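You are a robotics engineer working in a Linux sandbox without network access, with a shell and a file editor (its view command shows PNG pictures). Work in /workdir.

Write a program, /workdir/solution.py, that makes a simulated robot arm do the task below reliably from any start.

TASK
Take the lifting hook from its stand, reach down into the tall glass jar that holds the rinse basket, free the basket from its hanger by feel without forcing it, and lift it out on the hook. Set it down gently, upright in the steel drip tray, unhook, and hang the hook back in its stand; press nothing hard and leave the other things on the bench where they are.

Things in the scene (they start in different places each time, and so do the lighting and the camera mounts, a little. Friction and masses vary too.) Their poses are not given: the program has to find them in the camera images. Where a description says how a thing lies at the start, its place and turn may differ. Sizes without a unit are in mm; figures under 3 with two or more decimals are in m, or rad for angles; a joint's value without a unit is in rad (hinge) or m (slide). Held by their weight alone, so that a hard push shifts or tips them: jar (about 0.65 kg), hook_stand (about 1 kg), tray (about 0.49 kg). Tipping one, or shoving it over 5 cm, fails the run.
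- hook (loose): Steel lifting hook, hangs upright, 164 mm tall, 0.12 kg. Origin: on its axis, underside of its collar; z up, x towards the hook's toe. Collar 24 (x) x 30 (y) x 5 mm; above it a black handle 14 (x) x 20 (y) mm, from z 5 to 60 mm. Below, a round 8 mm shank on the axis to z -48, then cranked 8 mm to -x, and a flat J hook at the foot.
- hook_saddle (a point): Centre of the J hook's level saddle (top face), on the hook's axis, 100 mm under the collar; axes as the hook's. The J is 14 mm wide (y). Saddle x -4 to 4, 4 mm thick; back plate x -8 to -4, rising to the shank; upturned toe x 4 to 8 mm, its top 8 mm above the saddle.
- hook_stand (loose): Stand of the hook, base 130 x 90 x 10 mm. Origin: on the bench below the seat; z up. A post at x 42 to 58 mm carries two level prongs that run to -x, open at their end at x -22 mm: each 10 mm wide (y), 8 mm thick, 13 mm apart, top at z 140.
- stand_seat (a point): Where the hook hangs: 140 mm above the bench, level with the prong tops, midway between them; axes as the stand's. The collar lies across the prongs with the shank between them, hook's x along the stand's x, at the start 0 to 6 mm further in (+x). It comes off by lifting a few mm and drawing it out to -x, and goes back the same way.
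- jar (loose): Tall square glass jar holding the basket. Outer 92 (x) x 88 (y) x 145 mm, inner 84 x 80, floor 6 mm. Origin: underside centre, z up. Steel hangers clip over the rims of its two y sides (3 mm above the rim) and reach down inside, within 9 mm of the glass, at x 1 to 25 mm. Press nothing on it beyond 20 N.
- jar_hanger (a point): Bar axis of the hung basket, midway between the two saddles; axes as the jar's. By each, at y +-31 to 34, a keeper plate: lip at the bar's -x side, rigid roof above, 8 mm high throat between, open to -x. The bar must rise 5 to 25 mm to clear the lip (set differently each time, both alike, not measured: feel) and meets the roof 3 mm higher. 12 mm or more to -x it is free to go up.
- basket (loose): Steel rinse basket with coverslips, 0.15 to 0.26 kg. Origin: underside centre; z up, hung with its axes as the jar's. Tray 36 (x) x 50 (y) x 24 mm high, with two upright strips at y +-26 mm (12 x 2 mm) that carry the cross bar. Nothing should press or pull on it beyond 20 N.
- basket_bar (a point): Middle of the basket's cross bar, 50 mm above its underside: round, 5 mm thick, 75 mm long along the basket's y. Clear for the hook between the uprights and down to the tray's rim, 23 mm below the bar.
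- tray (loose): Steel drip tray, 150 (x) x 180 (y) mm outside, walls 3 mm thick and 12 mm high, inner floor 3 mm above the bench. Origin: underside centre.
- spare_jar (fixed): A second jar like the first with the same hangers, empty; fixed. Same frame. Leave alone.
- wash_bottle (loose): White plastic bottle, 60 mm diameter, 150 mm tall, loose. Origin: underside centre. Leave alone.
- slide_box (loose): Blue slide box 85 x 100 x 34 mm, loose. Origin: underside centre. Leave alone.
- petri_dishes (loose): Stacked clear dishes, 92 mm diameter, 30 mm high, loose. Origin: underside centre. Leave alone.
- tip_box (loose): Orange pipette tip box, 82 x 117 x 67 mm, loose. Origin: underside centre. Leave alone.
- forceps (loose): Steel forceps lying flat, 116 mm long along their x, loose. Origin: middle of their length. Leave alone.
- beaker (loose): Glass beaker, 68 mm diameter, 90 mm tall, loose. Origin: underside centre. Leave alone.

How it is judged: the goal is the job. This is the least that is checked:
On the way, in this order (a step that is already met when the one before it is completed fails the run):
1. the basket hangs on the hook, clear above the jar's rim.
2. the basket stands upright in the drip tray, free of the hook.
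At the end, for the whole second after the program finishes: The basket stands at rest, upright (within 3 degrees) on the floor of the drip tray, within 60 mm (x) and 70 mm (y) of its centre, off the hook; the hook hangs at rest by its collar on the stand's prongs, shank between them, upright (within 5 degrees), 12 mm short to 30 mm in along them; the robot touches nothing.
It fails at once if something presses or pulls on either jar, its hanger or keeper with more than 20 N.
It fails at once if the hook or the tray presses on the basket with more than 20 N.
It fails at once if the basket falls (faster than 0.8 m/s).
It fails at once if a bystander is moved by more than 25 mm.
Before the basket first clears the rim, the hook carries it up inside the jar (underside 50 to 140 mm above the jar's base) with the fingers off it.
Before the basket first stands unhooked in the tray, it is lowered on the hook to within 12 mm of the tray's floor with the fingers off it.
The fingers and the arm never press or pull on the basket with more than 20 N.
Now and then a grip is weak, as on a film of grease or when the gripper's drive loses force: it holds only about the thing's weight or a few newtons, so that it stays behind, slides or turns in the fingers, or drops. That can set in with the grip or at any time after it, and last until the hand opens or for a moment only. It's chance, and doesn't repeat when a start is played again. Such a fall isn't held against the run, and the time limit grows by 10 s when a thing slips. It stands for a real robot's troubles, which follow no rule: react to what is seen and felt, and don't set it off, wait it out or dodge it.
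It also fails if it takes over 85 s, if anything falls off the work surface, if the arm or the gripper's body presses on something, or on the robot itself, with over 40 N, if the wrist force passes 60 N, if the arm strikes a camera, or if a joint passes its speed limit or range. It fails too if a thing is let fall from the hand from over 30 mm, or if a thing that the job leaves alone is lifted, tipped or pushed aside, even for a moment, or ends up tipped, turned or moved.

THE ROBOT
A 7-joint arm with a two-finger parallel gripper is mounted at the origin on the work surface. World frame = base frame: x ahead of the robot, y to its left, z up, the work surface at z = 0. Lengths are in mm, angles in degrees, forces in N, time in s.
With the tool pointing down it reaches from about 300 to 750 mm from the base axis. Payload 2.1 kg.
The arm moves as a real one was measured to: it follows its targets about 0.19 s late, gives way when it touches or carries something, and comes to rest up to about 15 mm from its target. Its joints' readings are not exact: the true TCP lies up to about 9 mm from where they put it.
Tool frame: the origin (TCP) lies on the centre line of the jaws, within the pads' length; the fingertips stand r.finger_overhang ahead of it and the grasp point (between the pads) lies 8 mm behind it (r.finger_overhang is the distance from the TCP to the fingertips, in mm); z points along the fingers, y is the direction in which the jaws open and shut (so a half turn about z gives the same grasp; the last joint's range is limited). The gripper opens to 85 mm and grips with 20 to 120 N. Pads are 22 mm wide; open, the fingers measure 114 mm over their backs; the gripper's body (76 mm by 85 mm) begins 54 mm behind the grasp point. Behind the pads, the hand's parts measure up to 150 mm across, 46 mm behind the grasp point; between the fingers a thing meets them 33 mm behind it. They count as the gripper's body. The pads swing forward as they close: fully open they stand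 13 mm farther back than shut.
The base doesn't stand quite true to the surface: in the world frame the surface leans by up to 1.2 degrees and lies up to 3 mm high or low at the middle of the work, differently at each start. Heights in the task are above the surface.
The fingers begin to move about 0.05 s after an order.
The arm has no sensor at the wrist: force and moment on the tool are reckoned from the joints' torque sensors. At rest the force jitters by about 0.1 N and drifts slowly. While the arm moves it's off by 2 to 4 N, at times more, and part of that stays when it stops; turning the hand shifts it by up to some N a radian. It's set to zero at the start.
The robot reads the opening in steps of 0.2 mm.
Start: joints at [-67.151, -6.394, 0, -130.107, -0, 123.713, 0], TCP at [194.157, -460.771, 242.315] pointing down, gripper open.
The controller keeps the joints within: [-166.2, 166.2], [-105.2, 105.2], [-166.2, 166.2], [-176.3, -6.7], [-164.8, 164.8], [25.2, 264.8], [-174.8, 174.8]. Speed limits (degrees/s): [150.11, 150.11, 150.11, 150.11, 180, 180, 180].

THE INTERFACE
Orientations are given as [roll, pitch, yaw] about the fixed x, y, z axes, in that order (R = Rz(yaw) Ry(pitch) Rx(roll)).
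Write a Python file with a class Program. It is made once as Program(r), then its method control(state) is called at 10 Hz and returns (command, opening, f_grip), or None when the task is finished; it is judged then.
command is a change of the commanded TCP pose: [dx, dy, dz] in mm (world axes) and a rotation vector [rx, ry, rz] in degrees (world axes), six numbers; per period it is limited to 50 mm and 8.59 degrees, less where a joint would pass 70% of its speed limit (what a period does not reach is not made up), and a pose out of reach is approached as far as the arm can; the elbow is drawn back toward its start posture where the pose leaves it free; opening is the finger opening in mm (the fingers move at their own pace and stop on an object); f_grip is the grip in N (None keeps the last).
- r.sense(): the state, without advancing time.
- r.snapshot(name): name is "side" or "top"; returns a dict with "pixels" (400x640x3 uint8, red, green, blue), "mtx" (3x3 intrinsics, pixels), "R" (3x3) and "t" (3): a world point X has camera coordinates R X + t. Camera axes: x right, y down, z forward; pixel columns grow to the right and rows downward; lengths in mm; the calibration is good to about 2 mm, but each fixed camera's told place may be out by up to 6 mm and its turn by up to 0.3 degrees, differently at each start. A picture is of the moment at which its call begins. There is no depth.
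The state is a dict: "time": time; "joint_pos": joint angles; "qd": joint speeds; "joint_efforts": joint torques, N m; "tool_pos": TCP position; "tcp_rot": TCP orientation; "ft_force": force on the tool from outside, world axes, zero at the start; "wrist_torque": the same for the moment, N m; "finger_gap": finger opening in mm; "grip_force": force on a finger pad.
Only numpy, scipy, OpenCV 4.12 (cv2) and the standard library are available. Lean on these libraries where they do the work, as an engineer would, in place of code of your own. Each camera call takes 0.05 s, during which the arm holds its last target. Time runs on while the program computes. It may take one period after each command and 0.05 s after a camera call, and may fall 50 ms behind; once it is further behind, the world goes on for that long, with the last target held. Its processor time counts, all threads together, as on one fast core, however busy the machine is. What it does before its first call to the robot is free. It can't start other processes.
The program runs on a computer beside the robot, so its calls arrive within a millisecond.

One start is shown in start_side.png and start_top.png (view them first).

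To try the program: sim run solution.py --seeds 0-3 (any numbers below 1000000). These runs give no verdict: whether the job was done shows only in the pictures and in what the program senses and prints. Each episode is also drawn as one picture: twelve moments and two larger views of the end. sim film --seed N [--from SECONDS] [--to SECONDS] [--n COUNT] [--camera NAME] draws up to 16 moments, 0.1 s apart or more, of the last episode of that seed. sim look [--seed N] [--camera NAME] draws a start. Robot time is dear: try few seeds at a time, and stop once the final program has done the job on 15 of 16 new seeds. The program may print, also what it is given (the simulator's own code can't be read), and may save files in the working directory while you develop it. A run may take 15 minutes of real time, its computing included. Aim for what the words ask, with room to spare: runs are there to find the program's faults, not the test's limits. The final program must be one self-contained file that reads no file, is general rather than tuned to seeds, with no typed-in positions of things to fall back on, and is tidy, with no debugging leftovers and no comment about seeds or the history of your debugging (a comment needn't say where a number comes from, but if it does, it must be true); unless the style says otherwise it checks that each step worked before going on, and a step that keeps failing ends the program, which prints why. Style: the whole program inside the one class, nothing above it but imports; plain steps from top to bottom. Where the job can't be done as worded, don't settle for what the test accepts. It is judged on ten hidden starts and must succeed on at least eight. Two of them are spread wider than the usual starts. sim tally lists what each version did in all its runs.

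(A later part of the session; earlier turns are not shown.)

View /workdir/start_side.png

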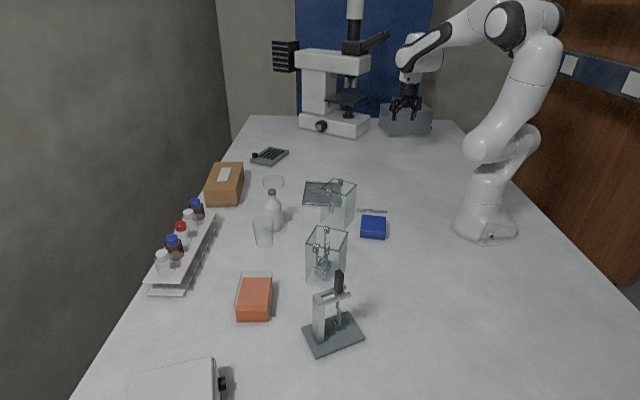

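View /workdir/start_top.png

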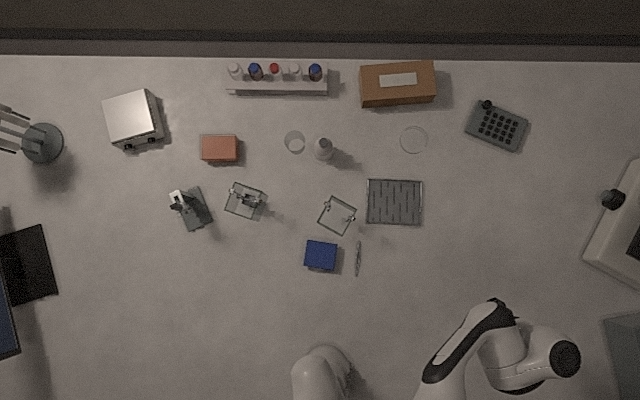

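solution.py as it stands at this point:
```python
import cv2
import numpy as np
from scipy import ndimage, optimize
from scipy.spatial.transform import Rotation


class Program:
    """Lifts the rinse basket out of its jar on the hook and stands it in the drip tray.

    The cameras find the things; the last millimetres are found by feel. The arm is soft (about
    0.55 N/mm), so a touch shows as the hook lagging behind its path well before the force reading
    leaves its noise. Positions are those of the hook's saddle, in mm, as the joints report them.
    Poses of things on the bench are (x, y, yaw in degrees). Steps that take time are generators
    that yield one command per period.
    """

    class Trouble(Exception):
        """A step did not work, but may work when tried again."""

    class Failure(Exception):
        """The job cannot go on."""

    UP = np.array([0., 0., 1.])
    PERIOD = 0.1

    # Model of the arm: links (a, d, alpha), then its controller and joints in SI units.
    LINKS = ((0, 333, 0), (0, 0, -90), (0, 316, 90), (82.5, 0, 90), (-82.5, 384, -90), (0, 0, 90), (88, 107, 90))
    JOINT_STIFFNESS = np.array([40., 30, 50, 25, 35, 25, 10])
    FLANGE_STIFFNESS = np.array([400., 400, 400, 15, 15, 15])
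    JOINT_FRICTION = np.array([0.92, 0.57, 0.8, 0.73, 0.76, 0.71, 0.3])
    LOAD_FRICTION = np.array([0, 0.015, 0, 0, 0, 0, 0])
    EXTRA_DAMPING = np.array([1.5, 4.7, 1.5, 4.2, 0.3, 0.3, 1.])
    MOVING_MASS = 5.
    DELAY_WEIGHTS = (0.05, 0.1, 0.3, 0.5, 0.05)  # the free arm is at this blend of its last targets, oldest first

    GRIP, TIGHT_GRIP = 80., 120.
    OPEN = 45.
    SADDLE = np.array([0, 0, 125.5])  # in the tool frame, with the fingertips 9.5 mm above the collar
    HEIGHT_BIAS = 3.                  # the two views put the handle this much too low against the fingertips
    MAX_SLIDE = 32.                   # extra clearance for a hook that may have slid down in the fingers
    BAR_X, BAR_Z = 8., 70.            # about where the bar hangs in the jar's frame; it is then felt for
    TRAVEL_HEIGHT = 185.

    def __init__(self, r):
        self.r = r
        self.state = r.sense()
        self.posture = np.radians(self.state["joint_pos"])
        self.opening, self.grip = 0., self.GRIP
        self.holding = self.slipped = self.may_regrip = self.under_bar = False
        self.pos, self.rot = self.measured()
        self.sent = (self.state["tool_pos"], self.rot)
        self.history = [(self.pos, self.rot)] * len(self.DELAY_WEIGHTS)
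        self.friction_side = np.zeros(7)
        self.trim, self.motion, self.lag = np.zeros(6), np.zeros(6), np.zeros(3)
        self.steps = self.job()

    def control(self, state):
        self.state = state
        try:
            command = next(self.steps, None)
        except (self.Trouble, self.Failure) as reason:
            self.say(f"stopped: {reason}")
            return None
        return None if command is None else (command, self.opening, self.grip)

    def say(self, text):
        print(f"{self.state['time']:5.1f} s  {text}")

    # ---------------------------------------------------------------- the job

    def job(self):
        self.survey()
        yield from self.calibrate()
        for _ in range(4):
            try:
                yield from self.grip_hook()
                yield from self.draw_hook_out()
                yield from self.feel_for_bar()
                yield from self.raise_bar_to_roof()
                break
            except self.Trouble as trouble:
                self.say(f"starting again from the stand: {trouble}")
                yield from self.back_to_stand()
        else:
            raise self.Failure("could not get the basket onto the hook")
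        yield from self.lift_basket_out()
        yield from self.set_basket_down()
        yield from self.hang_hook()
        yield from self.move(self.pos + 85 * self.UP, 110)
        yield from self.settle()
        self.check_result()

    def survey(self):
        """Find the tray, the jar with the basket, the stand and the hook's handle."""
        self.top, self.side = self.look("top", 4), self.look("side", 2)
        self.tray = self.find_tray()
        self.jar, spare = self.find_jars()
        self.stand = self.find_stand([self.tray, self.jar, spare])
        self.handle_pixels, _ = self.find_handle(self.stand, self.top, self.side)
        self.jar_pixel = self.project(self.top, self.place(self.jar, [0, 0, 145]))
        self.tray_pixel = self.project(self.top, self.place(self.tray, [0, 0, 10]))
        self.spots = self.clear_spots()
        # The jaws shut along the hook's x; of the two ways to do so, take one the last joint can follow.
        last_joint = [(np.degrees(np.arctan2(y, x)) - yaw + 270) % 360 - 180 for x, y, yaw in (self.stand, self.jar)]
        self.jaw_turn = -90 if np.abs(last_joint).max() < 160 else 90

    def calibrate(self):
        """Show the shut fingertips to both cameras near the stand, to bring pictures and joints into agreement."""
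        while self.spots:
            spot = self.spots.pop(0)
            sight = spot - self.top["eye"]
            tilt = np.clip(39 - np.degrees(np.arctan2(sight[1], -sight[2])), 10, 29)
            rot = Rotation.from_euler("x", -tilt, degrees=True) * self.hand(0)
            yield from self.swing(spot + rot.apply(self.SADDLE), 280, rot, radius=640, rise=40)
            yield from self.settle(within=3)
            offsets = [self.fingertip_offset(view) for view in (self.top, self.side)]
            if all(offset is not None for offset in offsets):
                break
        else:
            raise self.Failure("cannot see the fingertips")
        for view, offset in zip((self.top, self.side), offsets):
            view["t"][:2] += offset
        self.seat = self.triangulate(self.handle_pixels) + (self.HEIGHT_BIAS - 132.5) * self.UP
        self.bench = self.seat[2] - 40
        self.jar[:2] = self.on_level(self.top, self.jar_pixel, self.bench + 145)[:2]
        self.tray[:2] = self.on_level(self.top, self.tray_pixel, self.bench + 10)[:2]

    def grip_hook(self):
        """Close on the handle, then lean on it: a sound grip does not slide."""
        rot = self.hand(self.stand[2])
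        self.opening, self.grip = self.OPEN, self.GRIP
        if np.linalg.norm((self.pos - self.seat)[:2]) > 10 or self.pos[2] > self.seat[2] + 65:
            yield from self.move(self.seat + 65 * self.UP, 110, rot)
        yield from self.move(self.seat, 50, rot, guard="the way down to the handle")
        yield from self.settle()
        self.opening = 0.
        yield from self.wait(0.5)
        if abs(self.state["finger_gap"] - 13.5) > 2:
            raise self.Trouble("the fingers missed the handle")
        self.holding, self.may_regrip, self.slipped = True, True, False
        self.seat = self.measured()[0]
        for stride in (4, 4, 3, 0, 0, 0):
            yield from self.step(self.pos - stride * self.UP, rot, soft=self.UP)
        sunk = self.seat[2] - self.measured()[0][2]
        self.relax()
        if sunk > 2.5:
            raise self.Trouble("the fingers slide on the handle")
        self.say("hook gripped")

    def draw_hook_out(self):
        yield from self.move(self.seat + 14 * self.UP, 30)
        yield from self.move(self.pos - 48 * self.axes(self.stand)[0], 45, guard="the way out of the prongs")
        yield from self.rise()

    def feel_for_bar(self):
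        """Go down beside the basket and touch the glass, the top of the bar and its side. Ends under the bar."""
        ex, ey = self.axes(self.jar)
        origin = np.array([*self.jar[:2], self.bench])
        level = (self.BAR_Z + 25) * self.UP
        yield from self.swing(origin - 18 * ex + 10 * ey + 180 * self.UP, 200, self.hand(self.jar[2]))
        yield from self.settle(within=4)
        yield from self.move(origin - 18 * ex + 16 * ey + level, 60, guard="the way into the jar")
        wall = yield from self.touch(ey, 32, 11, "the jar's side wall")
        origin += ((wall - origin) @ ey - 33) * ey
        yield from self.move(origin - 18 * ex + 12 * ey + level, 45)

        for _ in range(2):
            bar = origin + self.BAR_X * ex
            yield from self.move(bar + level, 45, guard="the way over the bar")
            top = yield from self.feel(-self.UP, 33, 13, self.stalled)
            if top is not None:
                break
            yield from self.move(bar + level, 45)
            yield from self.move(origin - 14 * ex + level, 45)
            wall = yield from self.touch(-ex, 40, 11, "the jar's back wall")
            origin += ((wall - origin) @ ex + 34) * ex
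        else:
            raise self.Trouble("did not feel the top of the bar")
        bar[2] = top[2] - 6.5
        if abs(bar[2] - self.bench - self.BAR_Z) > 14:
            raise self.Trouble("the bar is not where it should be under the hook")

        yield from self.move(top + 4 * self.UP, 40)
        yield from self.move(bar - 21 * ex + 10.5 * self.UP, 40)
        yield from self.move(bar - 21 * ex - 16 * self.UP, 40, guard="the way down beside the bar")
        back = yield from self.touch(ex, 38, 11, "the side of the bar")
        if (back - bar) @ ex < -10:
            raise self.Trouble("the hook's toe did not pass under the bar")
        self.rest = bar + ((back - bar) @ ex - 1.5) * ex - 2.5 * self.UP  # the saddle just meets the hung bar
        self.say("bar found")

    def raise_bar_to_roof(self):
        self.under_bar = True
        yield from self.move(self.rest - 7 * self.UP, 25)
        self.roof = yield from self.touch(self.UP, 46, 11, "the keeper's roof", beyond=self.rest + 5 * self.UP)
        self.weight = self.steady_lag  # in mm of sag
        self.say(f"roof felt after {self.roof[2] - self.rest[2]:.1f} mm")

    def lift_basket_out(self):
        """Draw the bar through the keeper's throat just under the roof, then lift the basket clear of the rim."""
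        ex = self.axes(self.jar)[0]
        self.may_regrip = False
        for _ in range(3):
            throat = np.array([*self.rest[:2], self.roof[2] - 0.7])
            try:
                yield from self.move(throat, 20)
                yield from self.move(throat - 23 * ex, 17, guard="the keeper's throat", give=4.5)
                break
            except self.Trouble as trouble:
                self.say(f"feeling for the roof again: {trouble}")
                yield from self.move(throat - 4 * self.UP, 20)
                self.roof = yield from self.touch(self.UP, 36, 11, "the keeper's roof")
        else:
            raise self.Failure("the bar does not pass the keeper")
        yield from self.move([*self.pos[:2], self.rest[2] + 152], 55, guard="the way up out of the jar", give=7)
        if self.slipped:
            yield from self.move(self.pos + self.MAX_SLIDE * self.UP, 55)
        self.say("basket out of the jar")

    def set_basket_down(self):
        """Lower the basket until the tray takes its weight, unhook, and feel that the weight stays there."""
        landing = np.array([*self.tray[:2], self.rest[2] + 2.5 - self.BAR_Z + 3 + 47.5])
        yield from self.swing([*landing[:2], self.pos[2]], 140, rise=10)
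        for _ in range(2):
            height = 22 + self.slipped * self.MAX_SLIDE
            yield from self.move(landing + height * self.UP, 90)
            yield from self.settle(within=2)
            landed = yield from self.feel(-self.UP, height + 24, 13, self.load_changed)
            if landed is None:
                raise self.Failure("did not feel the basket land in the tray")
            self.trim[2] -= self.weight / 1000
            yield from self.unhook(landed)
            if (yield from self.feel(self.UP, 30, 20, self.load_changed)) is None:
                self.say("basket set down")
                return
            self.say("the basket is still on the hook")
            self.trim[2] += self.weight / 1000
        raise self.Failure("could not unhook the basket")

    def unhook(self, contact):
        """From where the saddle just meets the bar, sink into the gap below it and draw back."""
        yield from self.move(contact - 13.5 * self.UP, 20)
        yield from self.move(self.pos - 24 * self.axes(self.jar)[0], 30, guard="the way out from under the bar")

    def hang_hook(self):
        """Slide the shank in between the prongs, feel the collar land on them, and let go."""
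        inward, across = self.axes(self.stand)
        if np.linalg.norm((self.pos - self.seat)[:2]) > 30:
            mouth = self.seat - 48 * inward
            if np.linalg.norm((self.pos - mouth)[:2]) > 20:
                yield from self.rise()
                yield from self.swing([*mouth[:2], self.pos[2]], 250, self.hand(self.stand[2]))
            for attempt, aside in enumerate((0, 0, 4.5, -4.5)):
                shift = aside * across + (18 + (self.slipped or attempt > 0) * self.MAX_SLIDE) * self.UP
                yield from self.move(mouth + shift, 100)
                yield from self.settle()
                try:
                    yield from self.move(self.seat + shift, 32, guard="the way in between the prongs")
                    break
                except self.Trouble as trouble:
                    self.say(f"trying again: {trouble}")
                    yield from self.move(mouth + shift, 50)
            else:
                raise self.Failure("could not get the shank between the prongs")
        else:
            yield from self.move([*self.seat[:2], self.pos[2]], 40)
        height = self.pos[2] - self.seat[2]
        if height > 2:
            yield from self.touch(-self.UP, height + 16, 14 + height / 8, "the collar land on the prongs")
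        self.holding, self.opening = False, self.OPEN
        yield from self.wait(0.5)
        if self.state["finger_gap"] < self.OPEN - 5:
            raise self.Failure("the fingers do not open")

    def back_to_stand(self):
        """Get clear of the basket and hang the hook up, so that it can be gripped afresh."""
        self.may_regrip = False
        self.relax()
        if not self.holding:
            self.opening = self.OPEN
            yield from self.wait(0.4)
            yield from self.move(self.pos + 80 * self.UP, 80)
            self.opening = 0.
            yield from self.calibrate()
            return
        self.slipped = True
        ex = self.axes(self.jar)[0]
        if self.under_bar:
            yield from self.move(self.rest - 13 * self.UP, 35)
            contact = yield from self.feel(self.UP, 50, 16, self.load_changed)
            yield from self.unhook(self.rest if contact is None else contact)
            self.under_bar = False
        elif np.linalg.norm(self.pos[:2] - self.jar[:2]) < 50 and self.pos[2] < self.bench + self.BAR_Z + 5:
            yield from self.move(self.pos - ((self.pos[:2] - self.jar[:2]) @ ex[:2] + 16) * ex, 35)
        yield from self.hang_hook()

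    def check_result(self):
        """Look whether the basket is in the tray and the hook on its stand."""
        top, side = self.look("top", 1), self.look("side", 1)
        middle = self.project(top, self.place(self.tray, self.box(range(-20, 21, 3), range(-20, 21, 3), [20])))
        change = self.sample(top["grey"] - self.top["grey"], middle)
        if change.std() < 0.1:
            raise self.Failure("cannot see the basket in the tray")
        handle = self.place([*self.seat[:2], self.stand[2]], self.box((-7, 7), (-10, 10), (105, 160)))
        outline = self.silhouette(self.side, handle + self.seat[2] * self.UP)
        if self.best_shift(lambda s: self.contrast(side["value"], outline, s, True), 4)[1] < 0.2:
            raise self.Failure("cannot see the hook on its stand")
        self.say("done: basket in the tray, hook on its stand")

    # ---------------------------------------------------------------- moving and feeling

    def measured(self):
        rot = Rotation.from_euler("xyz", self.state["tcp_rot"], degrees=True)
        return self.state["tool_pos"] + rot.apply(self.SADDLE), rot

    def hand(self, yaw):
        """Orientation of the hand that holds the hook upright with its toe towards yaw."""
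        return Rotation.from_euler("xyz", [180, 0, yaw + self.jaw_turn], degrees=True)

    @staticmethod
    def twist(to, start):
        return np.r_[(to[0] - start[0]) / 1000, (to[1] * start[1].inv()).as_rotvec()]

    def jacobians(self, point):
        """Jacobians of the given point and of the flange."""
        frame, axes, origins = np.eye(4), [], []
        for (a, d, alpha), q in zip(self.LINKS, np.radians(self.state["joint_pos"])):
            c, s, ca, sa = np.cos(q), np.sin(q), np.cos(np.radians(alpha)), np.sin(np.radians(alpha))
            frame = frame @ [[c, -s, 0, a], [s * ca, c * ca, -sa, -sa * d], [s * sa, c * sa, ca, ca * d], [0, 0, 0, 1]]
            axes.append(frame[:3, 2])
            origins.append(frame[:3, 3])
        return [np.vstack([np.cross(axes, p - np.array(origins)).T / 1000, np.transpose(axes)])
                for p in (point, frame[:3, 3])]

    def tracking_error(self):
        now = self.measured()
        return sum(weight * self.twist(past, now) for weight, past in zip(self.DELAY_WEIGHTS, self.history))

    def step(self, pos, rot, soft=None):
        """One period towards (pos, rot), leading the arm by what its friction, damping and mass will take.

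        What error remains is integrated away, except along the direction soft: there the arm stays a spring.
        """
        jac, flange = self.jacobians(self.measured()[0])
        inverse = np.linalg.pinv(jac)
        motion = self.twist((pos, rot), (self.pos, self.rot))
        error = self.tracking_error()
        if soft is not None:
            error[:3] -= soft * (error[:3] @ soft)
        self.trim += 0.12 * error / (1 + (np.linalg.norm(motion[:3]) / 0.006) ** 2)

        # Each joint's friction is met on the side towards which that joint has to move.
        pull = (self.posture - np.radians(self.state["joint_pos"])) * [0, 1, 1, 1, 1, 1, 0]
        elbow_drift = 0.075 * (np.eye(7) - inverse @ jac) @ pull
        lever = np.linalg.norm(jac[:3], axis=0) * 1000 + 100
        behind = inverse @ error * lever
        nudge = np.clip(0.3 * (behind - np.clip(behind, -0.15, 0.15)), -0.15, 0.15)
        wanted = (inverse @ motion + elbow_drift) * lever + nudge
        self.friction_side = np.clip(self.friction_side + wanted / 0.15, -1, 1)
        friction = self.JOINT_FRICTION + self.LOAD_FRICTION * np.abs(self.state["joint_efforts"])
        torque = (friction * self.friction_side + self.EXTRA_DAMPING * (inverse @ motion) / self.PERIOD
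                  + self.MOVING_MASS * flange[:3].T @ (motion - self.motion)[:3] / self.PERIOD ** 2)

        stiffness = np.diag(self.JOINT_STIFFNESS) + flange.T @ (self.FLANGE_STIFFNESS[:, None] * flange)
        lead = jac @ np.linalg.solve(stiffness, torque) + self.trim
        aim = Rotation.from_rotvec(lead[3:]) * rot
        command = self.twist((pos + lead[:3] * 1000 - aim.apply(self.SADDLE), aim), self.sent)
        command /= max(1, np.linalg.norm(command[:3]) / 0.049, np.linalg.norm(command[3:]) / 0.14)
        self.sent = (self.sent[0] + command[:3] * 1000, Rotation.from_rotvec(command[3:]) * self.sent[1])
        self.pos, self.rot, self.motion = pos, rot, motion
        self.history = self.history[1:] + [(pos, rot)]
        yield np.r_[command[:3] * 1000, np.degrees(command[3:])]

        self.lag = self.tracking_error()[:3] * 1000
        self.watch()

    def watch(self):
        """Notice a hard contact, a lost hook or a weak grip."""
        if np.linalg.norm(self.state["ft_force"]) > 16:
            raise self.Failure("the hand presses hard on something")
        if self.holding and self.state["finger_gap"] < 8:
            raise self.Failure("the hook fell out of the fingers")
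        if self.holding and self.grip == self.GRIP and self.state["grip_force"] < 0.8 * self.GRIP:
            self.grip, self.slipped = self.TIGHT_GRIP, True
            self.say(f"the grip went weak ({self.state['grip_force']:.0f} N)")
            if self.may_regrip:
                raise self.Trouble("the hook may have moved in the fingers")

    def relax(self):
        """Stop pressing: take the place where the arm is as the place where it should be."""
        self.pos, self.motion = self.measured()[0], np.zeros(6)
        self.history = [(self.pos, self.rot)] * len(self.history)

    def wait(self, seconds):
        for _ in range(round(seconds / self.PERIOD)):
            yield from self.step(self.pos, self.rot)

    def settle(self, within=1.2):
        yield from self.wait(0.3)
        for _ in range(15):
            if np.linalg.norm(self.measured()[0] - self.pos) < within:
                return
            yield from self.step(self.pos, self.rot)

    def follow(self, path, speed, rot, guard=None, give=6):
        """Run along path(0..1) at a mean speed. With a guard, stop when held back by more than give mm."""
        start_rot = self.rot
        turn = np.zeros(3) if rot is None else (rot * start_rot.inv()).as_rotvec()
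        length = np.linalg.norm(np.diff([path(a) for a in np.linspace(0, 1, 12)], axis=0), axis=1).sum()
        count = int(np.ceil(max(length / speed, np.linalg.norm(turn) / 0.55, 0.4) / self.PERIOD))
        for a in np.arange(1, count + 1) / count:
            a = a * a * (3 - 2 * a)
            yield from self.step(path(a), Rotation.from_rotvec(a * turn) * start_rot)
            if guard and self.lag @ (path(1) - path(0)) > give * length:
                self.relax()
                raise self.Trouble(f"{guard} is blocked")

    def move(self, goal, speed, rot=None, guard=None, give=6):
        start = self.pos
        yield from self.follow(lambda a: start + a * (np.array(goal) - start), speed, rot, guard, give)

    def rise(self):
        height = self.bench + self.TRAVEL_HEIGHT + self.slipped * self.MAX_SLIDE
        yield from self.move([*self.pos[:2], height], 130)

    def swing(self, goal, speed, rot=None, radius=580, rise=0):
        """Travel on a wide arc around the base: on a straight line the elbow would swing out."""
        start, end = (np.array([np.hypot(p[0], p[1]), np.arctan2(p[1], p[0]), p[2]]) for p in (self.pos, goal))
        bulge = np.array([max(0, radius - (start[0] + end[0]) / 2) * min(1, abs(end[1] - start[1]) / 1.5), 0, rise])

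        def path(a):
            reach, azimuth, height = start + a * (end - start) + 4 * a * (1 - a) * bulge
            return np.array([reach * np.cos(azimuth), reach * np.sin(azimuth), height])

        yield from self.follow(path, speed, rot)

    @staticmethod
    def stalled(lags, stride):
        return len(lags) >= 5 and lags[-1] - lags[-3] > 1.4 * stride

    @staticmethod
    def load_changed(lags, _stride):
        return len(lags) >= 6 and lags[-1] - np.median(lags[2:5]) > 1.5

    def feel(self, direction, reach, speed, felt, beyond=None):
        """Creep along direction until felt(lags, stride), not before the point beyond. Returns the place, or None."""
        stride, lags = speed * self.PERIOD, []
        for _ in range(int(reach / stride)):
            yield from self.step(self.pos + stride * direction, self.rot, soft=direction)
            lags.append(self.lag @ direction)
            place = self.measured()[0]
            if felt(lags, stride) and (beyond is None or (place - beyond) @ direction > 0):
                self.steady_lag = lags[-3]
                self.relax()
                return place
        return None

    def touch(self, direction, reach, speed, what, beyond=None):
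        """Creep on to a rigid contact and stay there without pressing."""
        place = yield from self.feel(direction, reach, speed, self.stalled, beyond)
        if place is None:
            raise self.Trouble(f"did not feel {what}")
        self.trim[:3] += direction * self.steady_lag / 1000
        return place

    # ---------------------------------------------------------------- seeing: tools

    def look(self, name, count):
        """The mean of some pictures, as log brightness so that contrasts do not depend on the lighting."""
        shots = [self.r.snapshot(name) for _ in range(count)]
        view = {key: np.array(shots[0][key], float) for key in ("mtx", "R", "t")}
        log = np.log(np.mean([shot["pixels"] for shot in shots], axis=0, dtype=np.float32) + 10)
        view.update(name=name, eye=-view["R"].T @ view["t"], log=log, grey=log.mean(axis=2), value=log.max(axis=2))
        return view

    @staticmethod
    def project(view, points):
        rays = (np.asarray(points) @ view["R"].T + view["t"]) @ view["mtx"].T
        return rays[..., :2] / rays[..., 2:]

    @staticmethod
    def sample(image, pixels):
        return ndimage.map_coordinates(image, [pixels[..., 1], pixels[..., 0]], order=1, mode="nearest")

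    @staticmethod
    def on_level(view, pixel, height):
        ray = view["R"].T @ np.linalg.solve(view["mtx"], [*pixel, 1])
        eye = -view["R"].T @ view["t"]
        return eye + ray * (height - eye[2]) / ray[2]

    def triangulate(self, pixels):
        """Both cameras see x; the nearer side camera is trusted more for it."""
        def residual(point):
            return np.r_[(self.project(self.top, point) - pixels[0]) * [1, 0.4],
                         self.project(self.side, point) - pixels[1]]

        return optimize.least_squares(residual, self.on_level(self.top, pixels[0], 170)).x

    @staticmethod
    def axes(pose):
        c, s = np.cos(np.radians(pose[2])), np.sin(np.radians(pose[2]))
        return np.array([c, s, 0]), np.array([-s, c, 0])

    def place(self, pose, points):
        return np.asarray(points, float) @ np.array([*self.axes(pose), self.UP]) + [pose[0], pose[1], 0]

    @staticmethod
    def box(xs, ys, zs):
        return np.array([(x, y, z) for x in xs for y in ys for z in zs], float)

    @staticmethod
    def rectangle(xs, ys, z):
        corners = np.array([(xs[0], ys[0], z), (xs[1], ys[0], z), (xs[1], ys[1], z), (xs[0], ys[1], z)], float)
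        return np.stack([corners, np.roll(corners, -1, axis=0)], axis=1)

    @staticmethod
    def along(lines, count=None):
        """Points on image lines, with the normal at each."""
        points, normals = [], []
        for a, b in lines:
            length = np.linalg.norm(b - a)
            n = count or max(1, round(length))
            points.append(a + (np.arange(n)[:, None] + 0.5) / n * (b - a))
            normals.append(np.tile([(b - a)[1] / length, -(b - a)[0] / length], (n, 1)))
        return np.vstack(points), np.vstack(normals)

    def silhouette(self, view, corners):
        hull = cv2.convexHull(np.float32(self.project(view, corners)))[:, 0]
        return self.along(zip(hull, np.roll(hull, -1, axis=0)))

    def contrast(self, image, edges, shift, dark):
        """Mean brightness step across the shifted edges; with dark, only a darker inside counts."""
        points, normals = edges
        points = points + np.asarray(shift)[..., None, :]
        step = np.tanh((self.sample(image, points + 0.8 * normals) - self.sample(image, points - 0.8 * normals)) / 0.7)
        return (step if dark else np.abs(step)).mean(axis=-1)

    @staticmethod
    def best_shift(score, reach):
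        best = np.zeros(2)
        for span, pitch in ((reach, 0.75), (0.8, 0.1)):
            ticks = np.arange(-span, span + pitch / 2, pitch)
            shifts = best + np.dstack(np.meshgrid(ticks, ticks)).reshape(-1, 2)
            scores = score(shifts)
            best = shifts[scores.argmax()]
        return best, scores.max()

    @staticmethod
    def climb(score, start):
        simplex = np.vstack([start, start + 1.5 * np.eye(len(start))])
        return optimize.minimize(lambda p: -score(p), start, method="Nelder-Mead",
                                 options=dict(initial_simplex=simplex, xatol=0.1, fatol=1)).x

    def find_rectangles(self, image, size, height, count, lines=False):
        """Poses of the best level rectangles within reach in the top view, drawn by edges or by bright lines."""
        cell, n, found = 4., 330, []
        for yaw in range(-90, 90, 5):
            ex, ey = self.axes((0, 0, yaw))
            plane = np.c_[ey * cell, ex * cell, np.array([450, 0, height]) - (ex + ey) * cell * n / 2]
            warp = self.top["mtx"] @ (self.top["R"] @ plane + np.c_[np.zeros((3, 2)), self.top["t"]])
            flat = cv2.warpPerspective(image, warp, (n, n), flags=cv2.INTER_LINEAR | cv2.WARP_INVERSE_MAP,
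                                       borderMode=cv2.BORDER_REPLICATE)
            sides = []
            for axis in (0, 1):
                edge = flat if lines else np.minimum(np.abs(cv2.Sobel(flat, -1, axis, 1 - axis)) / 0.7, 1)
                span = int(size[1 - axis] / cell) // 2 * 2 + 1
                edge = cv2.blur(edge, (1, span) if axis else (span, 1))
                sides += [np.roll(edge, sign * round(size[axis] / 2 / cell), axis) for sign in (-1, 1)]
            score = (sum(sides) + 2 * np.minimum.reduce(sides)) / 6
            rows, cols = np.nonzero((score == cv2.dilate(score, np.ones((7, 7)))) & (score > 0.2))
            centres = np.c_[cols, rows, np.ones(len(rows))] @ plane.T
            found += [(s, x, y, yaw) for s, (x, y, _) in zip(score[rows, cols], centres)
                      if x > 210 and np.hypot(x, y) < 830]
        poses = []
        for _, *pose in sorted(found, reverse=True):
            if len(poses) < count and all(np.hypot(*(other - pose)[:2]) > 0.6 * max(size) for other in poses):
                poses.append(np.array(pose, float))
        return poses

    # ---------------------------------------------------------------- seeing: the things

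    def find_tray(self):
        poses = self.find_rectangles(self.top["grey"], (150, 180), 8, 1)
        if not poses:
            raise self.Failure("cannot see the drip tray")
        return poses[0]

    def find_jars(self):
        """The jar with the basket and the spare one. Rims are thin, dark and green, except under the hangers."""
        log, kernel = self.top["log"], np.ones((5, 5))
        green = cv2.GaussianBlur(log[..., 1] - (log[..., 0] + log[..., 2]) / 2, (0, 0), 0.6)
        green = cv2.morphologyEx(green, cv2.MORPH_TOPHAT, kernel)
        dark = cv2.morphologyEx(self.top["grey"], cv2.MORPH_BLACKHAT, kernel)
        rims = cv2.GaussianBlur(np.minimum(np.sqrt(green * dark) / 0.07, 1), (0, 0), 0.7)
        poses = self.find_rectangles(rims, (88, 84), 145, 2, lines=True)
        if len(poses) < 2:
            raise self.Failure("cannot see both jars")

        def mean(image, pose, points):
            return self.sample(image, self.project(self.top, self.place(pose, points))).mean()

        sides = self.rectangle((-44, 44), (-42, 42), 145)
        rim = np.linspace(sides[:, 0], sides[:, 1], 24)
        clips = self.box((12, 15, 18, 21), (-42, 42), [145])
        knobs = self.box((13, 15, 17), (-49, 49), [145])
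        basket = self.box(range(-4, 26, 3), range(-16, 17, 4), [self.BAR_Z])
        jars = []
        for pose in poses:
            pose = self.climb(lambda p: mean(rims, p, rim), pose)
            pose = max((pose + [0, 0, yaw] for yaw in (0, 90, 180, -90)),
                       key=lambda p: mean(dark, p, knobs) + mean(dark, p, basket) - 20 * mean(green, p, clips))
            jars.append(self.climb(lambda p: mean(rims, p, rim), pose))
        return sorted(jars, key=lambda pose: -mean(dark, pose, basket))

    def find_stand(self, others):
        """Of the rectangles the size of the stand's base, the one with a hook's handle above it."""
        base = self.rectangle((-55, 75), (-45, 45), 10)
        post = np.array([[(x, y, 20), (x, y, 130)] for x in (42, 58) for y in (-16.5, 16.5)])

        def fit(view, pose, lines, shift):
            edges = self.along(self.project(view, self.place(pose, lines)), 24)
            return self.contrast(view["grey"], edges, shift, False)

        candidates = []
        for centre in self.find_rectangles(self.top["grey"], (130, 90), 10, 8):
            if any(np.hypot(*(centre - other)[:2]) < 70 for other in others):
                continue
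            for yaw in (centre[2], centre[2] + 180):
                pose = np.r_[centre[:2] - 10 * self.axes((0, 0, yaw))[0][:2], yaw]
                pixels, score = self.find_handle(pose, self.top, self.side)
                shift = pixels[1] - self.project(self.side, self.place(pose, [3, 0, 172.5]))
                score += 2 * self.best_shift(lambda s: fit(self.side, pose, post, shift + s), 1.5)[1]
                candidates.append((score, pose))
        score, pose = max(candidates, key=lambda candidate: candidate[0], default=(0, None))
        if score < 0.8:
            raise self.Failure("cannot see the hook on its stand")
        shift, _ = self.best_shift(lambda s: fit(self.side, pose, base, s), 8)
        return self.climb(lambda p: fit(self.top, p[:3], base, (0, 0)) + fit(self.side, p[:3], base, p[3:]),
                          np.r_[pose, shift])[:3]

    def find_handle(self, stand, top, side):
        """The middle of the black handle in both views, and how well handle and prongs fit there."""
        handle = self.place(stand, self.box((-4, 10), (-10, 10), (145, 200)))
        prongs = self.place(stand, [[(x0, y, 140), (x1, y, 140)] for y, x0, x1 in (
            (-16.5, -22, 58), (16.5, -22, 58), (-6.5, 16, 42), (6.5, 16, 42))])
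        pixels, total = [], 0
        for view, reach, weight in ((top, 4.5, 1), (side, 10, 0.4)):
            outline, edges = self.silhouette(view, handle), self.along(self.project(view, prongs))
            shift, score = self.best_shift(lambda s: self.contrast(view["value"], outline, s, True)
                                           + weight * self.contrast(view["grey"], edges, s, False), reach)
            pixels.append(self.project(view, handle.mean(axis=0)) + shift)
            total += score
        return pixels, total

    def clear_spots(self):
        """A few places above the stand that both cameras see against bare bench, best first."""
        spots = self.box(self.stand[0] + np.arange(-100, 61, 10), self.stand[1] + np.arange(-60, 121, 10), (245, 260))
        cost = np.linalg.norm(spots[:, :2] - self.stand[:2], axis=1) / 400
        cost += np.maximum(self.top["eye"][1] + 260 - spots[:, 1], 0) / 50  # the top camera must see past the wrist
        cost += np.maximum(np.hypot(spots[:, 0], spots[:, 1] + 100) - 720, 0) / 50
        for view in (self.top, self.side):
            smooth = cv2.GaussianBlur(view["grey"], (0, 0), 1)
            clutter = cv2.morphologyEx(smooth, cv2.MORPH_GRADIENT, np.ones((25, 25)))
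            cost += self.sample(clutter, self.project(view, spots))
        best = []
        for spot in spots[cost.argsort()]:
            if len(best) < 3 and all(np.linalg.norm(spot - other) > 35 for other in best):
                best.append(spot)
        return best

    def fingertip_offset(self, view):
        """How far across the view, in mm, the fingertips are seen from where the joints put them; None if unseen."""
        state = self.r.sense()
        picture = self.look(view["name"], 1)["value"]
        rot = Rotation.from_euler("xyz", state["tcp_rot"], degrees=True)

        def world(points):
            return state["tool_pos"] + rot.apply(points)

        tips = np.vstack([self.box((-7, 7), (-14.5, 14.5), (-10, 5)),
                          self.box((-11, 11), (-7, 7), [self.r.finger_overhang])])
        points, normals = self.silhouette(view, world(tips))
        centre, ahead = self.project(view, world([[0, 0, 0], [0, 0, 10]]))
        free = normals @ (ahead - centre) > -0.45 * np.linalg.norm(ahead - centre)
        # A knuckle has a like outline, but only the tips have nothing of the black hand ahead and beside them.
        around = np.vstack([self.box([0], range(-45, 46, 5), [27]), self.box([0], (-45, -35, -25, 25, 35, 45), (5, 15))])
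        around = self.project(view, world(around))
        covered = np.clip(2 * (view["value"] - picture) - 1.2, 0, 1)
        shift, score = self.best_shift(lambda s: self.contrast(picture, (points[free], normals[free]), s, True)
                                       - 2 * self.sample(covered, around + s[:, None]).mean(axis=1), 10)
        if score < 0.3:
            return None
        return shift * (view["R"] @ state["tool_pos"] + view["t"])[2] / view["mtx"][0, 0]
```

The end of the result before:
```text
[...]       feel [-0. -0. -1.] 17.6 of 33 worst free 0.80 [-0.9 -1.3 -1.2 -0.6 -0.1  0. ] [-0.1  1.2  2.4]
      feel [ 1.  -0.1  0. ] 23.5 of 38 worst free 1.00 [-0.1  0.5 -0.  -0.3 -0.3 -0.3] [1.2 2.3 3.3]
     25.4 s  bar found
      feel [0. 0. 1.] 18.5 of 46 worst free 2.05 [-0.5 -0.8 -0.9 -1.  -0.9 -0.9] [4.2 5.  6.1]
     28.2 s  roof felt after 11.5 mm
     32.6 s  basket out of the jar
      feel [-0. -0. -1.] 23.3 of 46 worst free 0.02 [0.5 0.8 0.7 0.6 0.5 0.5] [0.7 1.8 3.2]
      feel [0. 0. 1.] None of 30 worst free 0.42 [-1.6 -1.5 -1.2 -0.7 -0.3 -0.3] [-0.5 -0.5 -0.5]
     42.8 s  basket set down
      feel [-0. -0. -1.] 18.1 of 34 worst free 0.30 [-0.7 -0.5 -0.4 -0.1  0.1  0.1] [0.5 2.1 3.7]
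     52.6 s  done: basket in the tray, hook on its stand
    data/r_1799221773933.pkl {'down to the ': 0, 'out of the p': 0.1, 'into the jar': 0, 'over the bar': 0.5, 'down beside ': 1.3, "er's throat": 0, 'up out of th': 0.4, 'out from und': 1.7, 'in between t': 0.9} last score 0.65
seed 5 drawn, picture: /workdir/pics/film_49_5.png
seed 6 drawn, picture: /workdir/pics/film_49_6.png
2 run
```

```bash
cd /workdir; python3 - <<'E'
s=open('solution.py').read()
def rep(a,b):
    global s
    assert s.count(a)==1,a
    s=s.replace(a,b)
rep("return len(lags) >= 5 and lags[-1] - lags[-3] > 1.4 * stride","return len(lags) >= 5 and lags[-1] > max(0.8, lags[-3] + 1.4 * stride)")
rep("lags[-1] - np.median(lags[2:5]) > 1.5","lags[-1] > max(0, np.median(lags[2:5])) + 1.5")
rep("self.find_handle(self.stand, self.top, self.side)","self.find_handle(self.stand)")
rep("self.find_handle(pose, self.top, self.side)","self.find_handle(pose)")
rep("def find_handle(self, stand, top, side)","def find_handle(self, stand)")
rep("((top, 4.5, 1), (side, 10, 0.4))","((self.top, 4.5, 1), (self.side, 10, 0.4))")
open('solution.py','w').write(s)
E
cat > inj.py <<'E'

_Dev = Program
class Program(_Dev):
    fired = False; slid = False; t0 = None
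    def say(s, text):
        super().say(text)
        if TRIG in text and s.t0 is None: s.t0 = s.state['time']
    def draw_hook_out(s):
        if SLIDE and not s.slid:
            s.slid = True; s.holding = False; s.opening = 30
            yield from s.wait(.3)
            yield from s.move(s.seat + SLIDE * s.UP, 40)
            yield from s.wait(.3); s.opening = 0
            yield from s.wait(.4); s.holding = True
            s.say('slid')
            yield from s.move(s.pos + 5 * s.UP, 30)
            yield from s.move(s.pos - 48 * s.axes(s.stand)[0], 45, guard="the way out of the prongs")
            yield from s.rise()
        else:
            yield from super().draw_hook_out()
    def control(s, st):
        if s.t0 is not None and not s.fired and st['time'] > s.t0 + DELAY:
            s.fired = True; st = dict(st, grip_force=13.)
        return super().control(st)
E
mk(){ (cat solution.py devtail.py; echo "TRIG,DELAY,SLIDE=$2"; cat inj.py) > inj_$1.py; }
mk a "'gripped',0.4,0"; mk b "'slid',0.9,14"; mk c "'slid',9,22"; mk d "'bar found',2.2,0"; mk e "'roof felt',3,0"; mk f "'zzz',3,22"
i=12; for k in a b c d e f; do sim run inj_$k.py --seeds $i | grep -v -e '  feel ' -e tip | cut -c1-130; i=$((i+1)); done
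```

```text
seed 12: ran (58.47 s, 0.47 s of it while the program computed)
  peaks (forces smoothed over 0.04 s; joint_speed as a share of its limit): {'wrist_N': 5.84, 'joint_speed': 0.32}
  printed:
     10.5 s  hook gripped
     11.0 s  the grip went weak (13 N)
     11.0 s  starting again from the stand: the hook may have moved in the fingers
     14.5 s  hook gripped
     29.5 s  bar found
     33.7 s  roof felt after 26.3 mm
     37.8 s  basket out of the jar
     46.9 s  basket set down
     57.1 s  done: basket in the tray, hook on its stand
    data/r_1799221872149.pkl {'down to the ': 0.9, 'out of the p': 0, 'into the jar': 0, 'over the bar': 0, 'down beside ': 1.3, "
seed 12 drawn, picture: /workdir/pics/film_50_12.png
1 run
seed 13: ran (60.6 s, 0.4 s of it while the program computed)
  peaks (forces smoothed over 0.04 s; joint_speed as a share of its limit): {'wrist_N': 7.19, 'joint_speed': 0.33}
  printed:
      9.2 s  hook gripped
     10.6 s  slid
     11.6 s  the grip went weak (13 N)
     11.6 s  starting again from the stand: the hook may have moved in the fingers
     15.0 s  hook gripped
     30.6 s  bar found
     34.9 s  roof felt after 28.8 mm
     39.0 s  basket out of the jar
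     49.1 s  basket set down
     59.2 s  done: basket in the tray, hook on its stand
    data/r_1799221932149.pkl {'down to the ': 2.1, 'out of the p': 0, 'into the jar': 0, 'over the bar': 0.8, 'down beside ': 1.5,
seed 13 drawn, picture: /workdir/pics/film_51_13.png
1 run
seed 14: ran (72.7 s, 0.3 s of it while the program computed)
  peaks (forces smoothed over 0.04 s; joint_speed as a share of its limit): {'wrist_N': 6.59, 'joint_speed': 0.38}
  printed:
      9.5 s  hook gripped
     11.1 s  slid
     20.2 s  the grip went weak (13 N)
     20.2 s  starting again from the stand: the hook may have moved in the fingers
     29.9 s  hook gripped
     45.0 s  bar found
     48.7 s  roof felt after 20.6 mm
     53.0 s  basket out of the jar
     61.8 s  basket set down
     71.3 s  done: basket in the tray, hook on its stand
    data/r_1799222021959.pkl {'down to the ': 2.8, 'out of the p': 0, 'into the jar': 0, 'over the bar': 3.3, 'in between t': 0.5,
seed 14 drawn, picture: /workdir/pics/film_52_14.png
1 run
seed 15: ran (90.77 s, 0.47 s of it while the program computed)
  peaks (forces smoothed over 0.04 s; joint_speed as a share of its limit): {'wrist_N': 6.66, 'joint_speed': 0.34}
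  printed:
      9.4 s  the grip went weak (57 N)
      9.4 s  starting again from the stand: the hook may have moved in the fingers
     12.1 s  hook gripped
     27.2 s  bar found
     29.5 s  the grip went weak (13 N)
     29.5 s  starting again from the stand: the hook may have moved in the fingers
     44.0 s  hook gripped
     59.2 s  bar found
     63.6 s  roof felt after 29.7 mm
     67.7 s  basket out of the jar
     78.8 s  basket set down
    data/r_1799222112489.pkl {'down to the ': 1.9, 'out of the p': 0, 'into the jar': 0, 'over the bar': 1.0, 'down beside ': 1.2,
     89.3 s  done: basket in the tray, hook on its stand
    data/r_1799222117828.pkl {'down to the ': 1.9, 'out of the p': 0, 'into the jar': 0, 'over the bar': 1.0, 'down beside ': 1.2,
seed 15 drawn, picture: /workdir/pics/film_53_15.png
1 run
seed 16: ran (61.03 s, 0.63 s of it while the program computed)
  peaks (forces smoothed over 0.04 s; joint_speed as a share of its limit): {'wrist_N': 6.15, 'joint_speed': 0.31}
  printed:
     10.6 s  hook gripped
     26.6 s  bar found
     30.6 s  roof felt after 25.1 mm
     33.7 s  the grip went weak (13 N)
     35.4 s  basket out of the jar
     46.6 s  basket set down
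     59.6 s  done: basket in the tray, hook on its stand
    data/r_1799222186939.pkl {'down to the ': 0, 'out of the p': 0, 'into the jar': 0, 'over the bar': 0, 'down beside ': 1.3, "er
seed 16 drawn, picture: /workdir/pics/film_54_16.png
1 run
seed 17: stopped at 85.00 s: out of time (85.0 s, 0.28 s of it while the program computed)
  peaks (forces smoothed over 0.04 s; joint_speed as a share of its limit): {'wrist_N': 6.39, 'joint_speed': 0.32}
  printed:
      9.8 s  hook gripped
     11.4 s  slid
     32.4 s  starting again from the stand: did not feel the top of the bar
     42.0 s  hook gripped
     63.2 s  starting again from the stand: did not feel the top of the bar
     73.6 s  hook gripped
    data/r_1799222272781.pkl {'down to the ': 3.2, 'out of the p': 0, 'into the jar': 0, 'over the bar': 2.8, 'in between t': 0.2}
seed 17 drawn, picture: /workdir/pics/film_55_17.png
1 run
```

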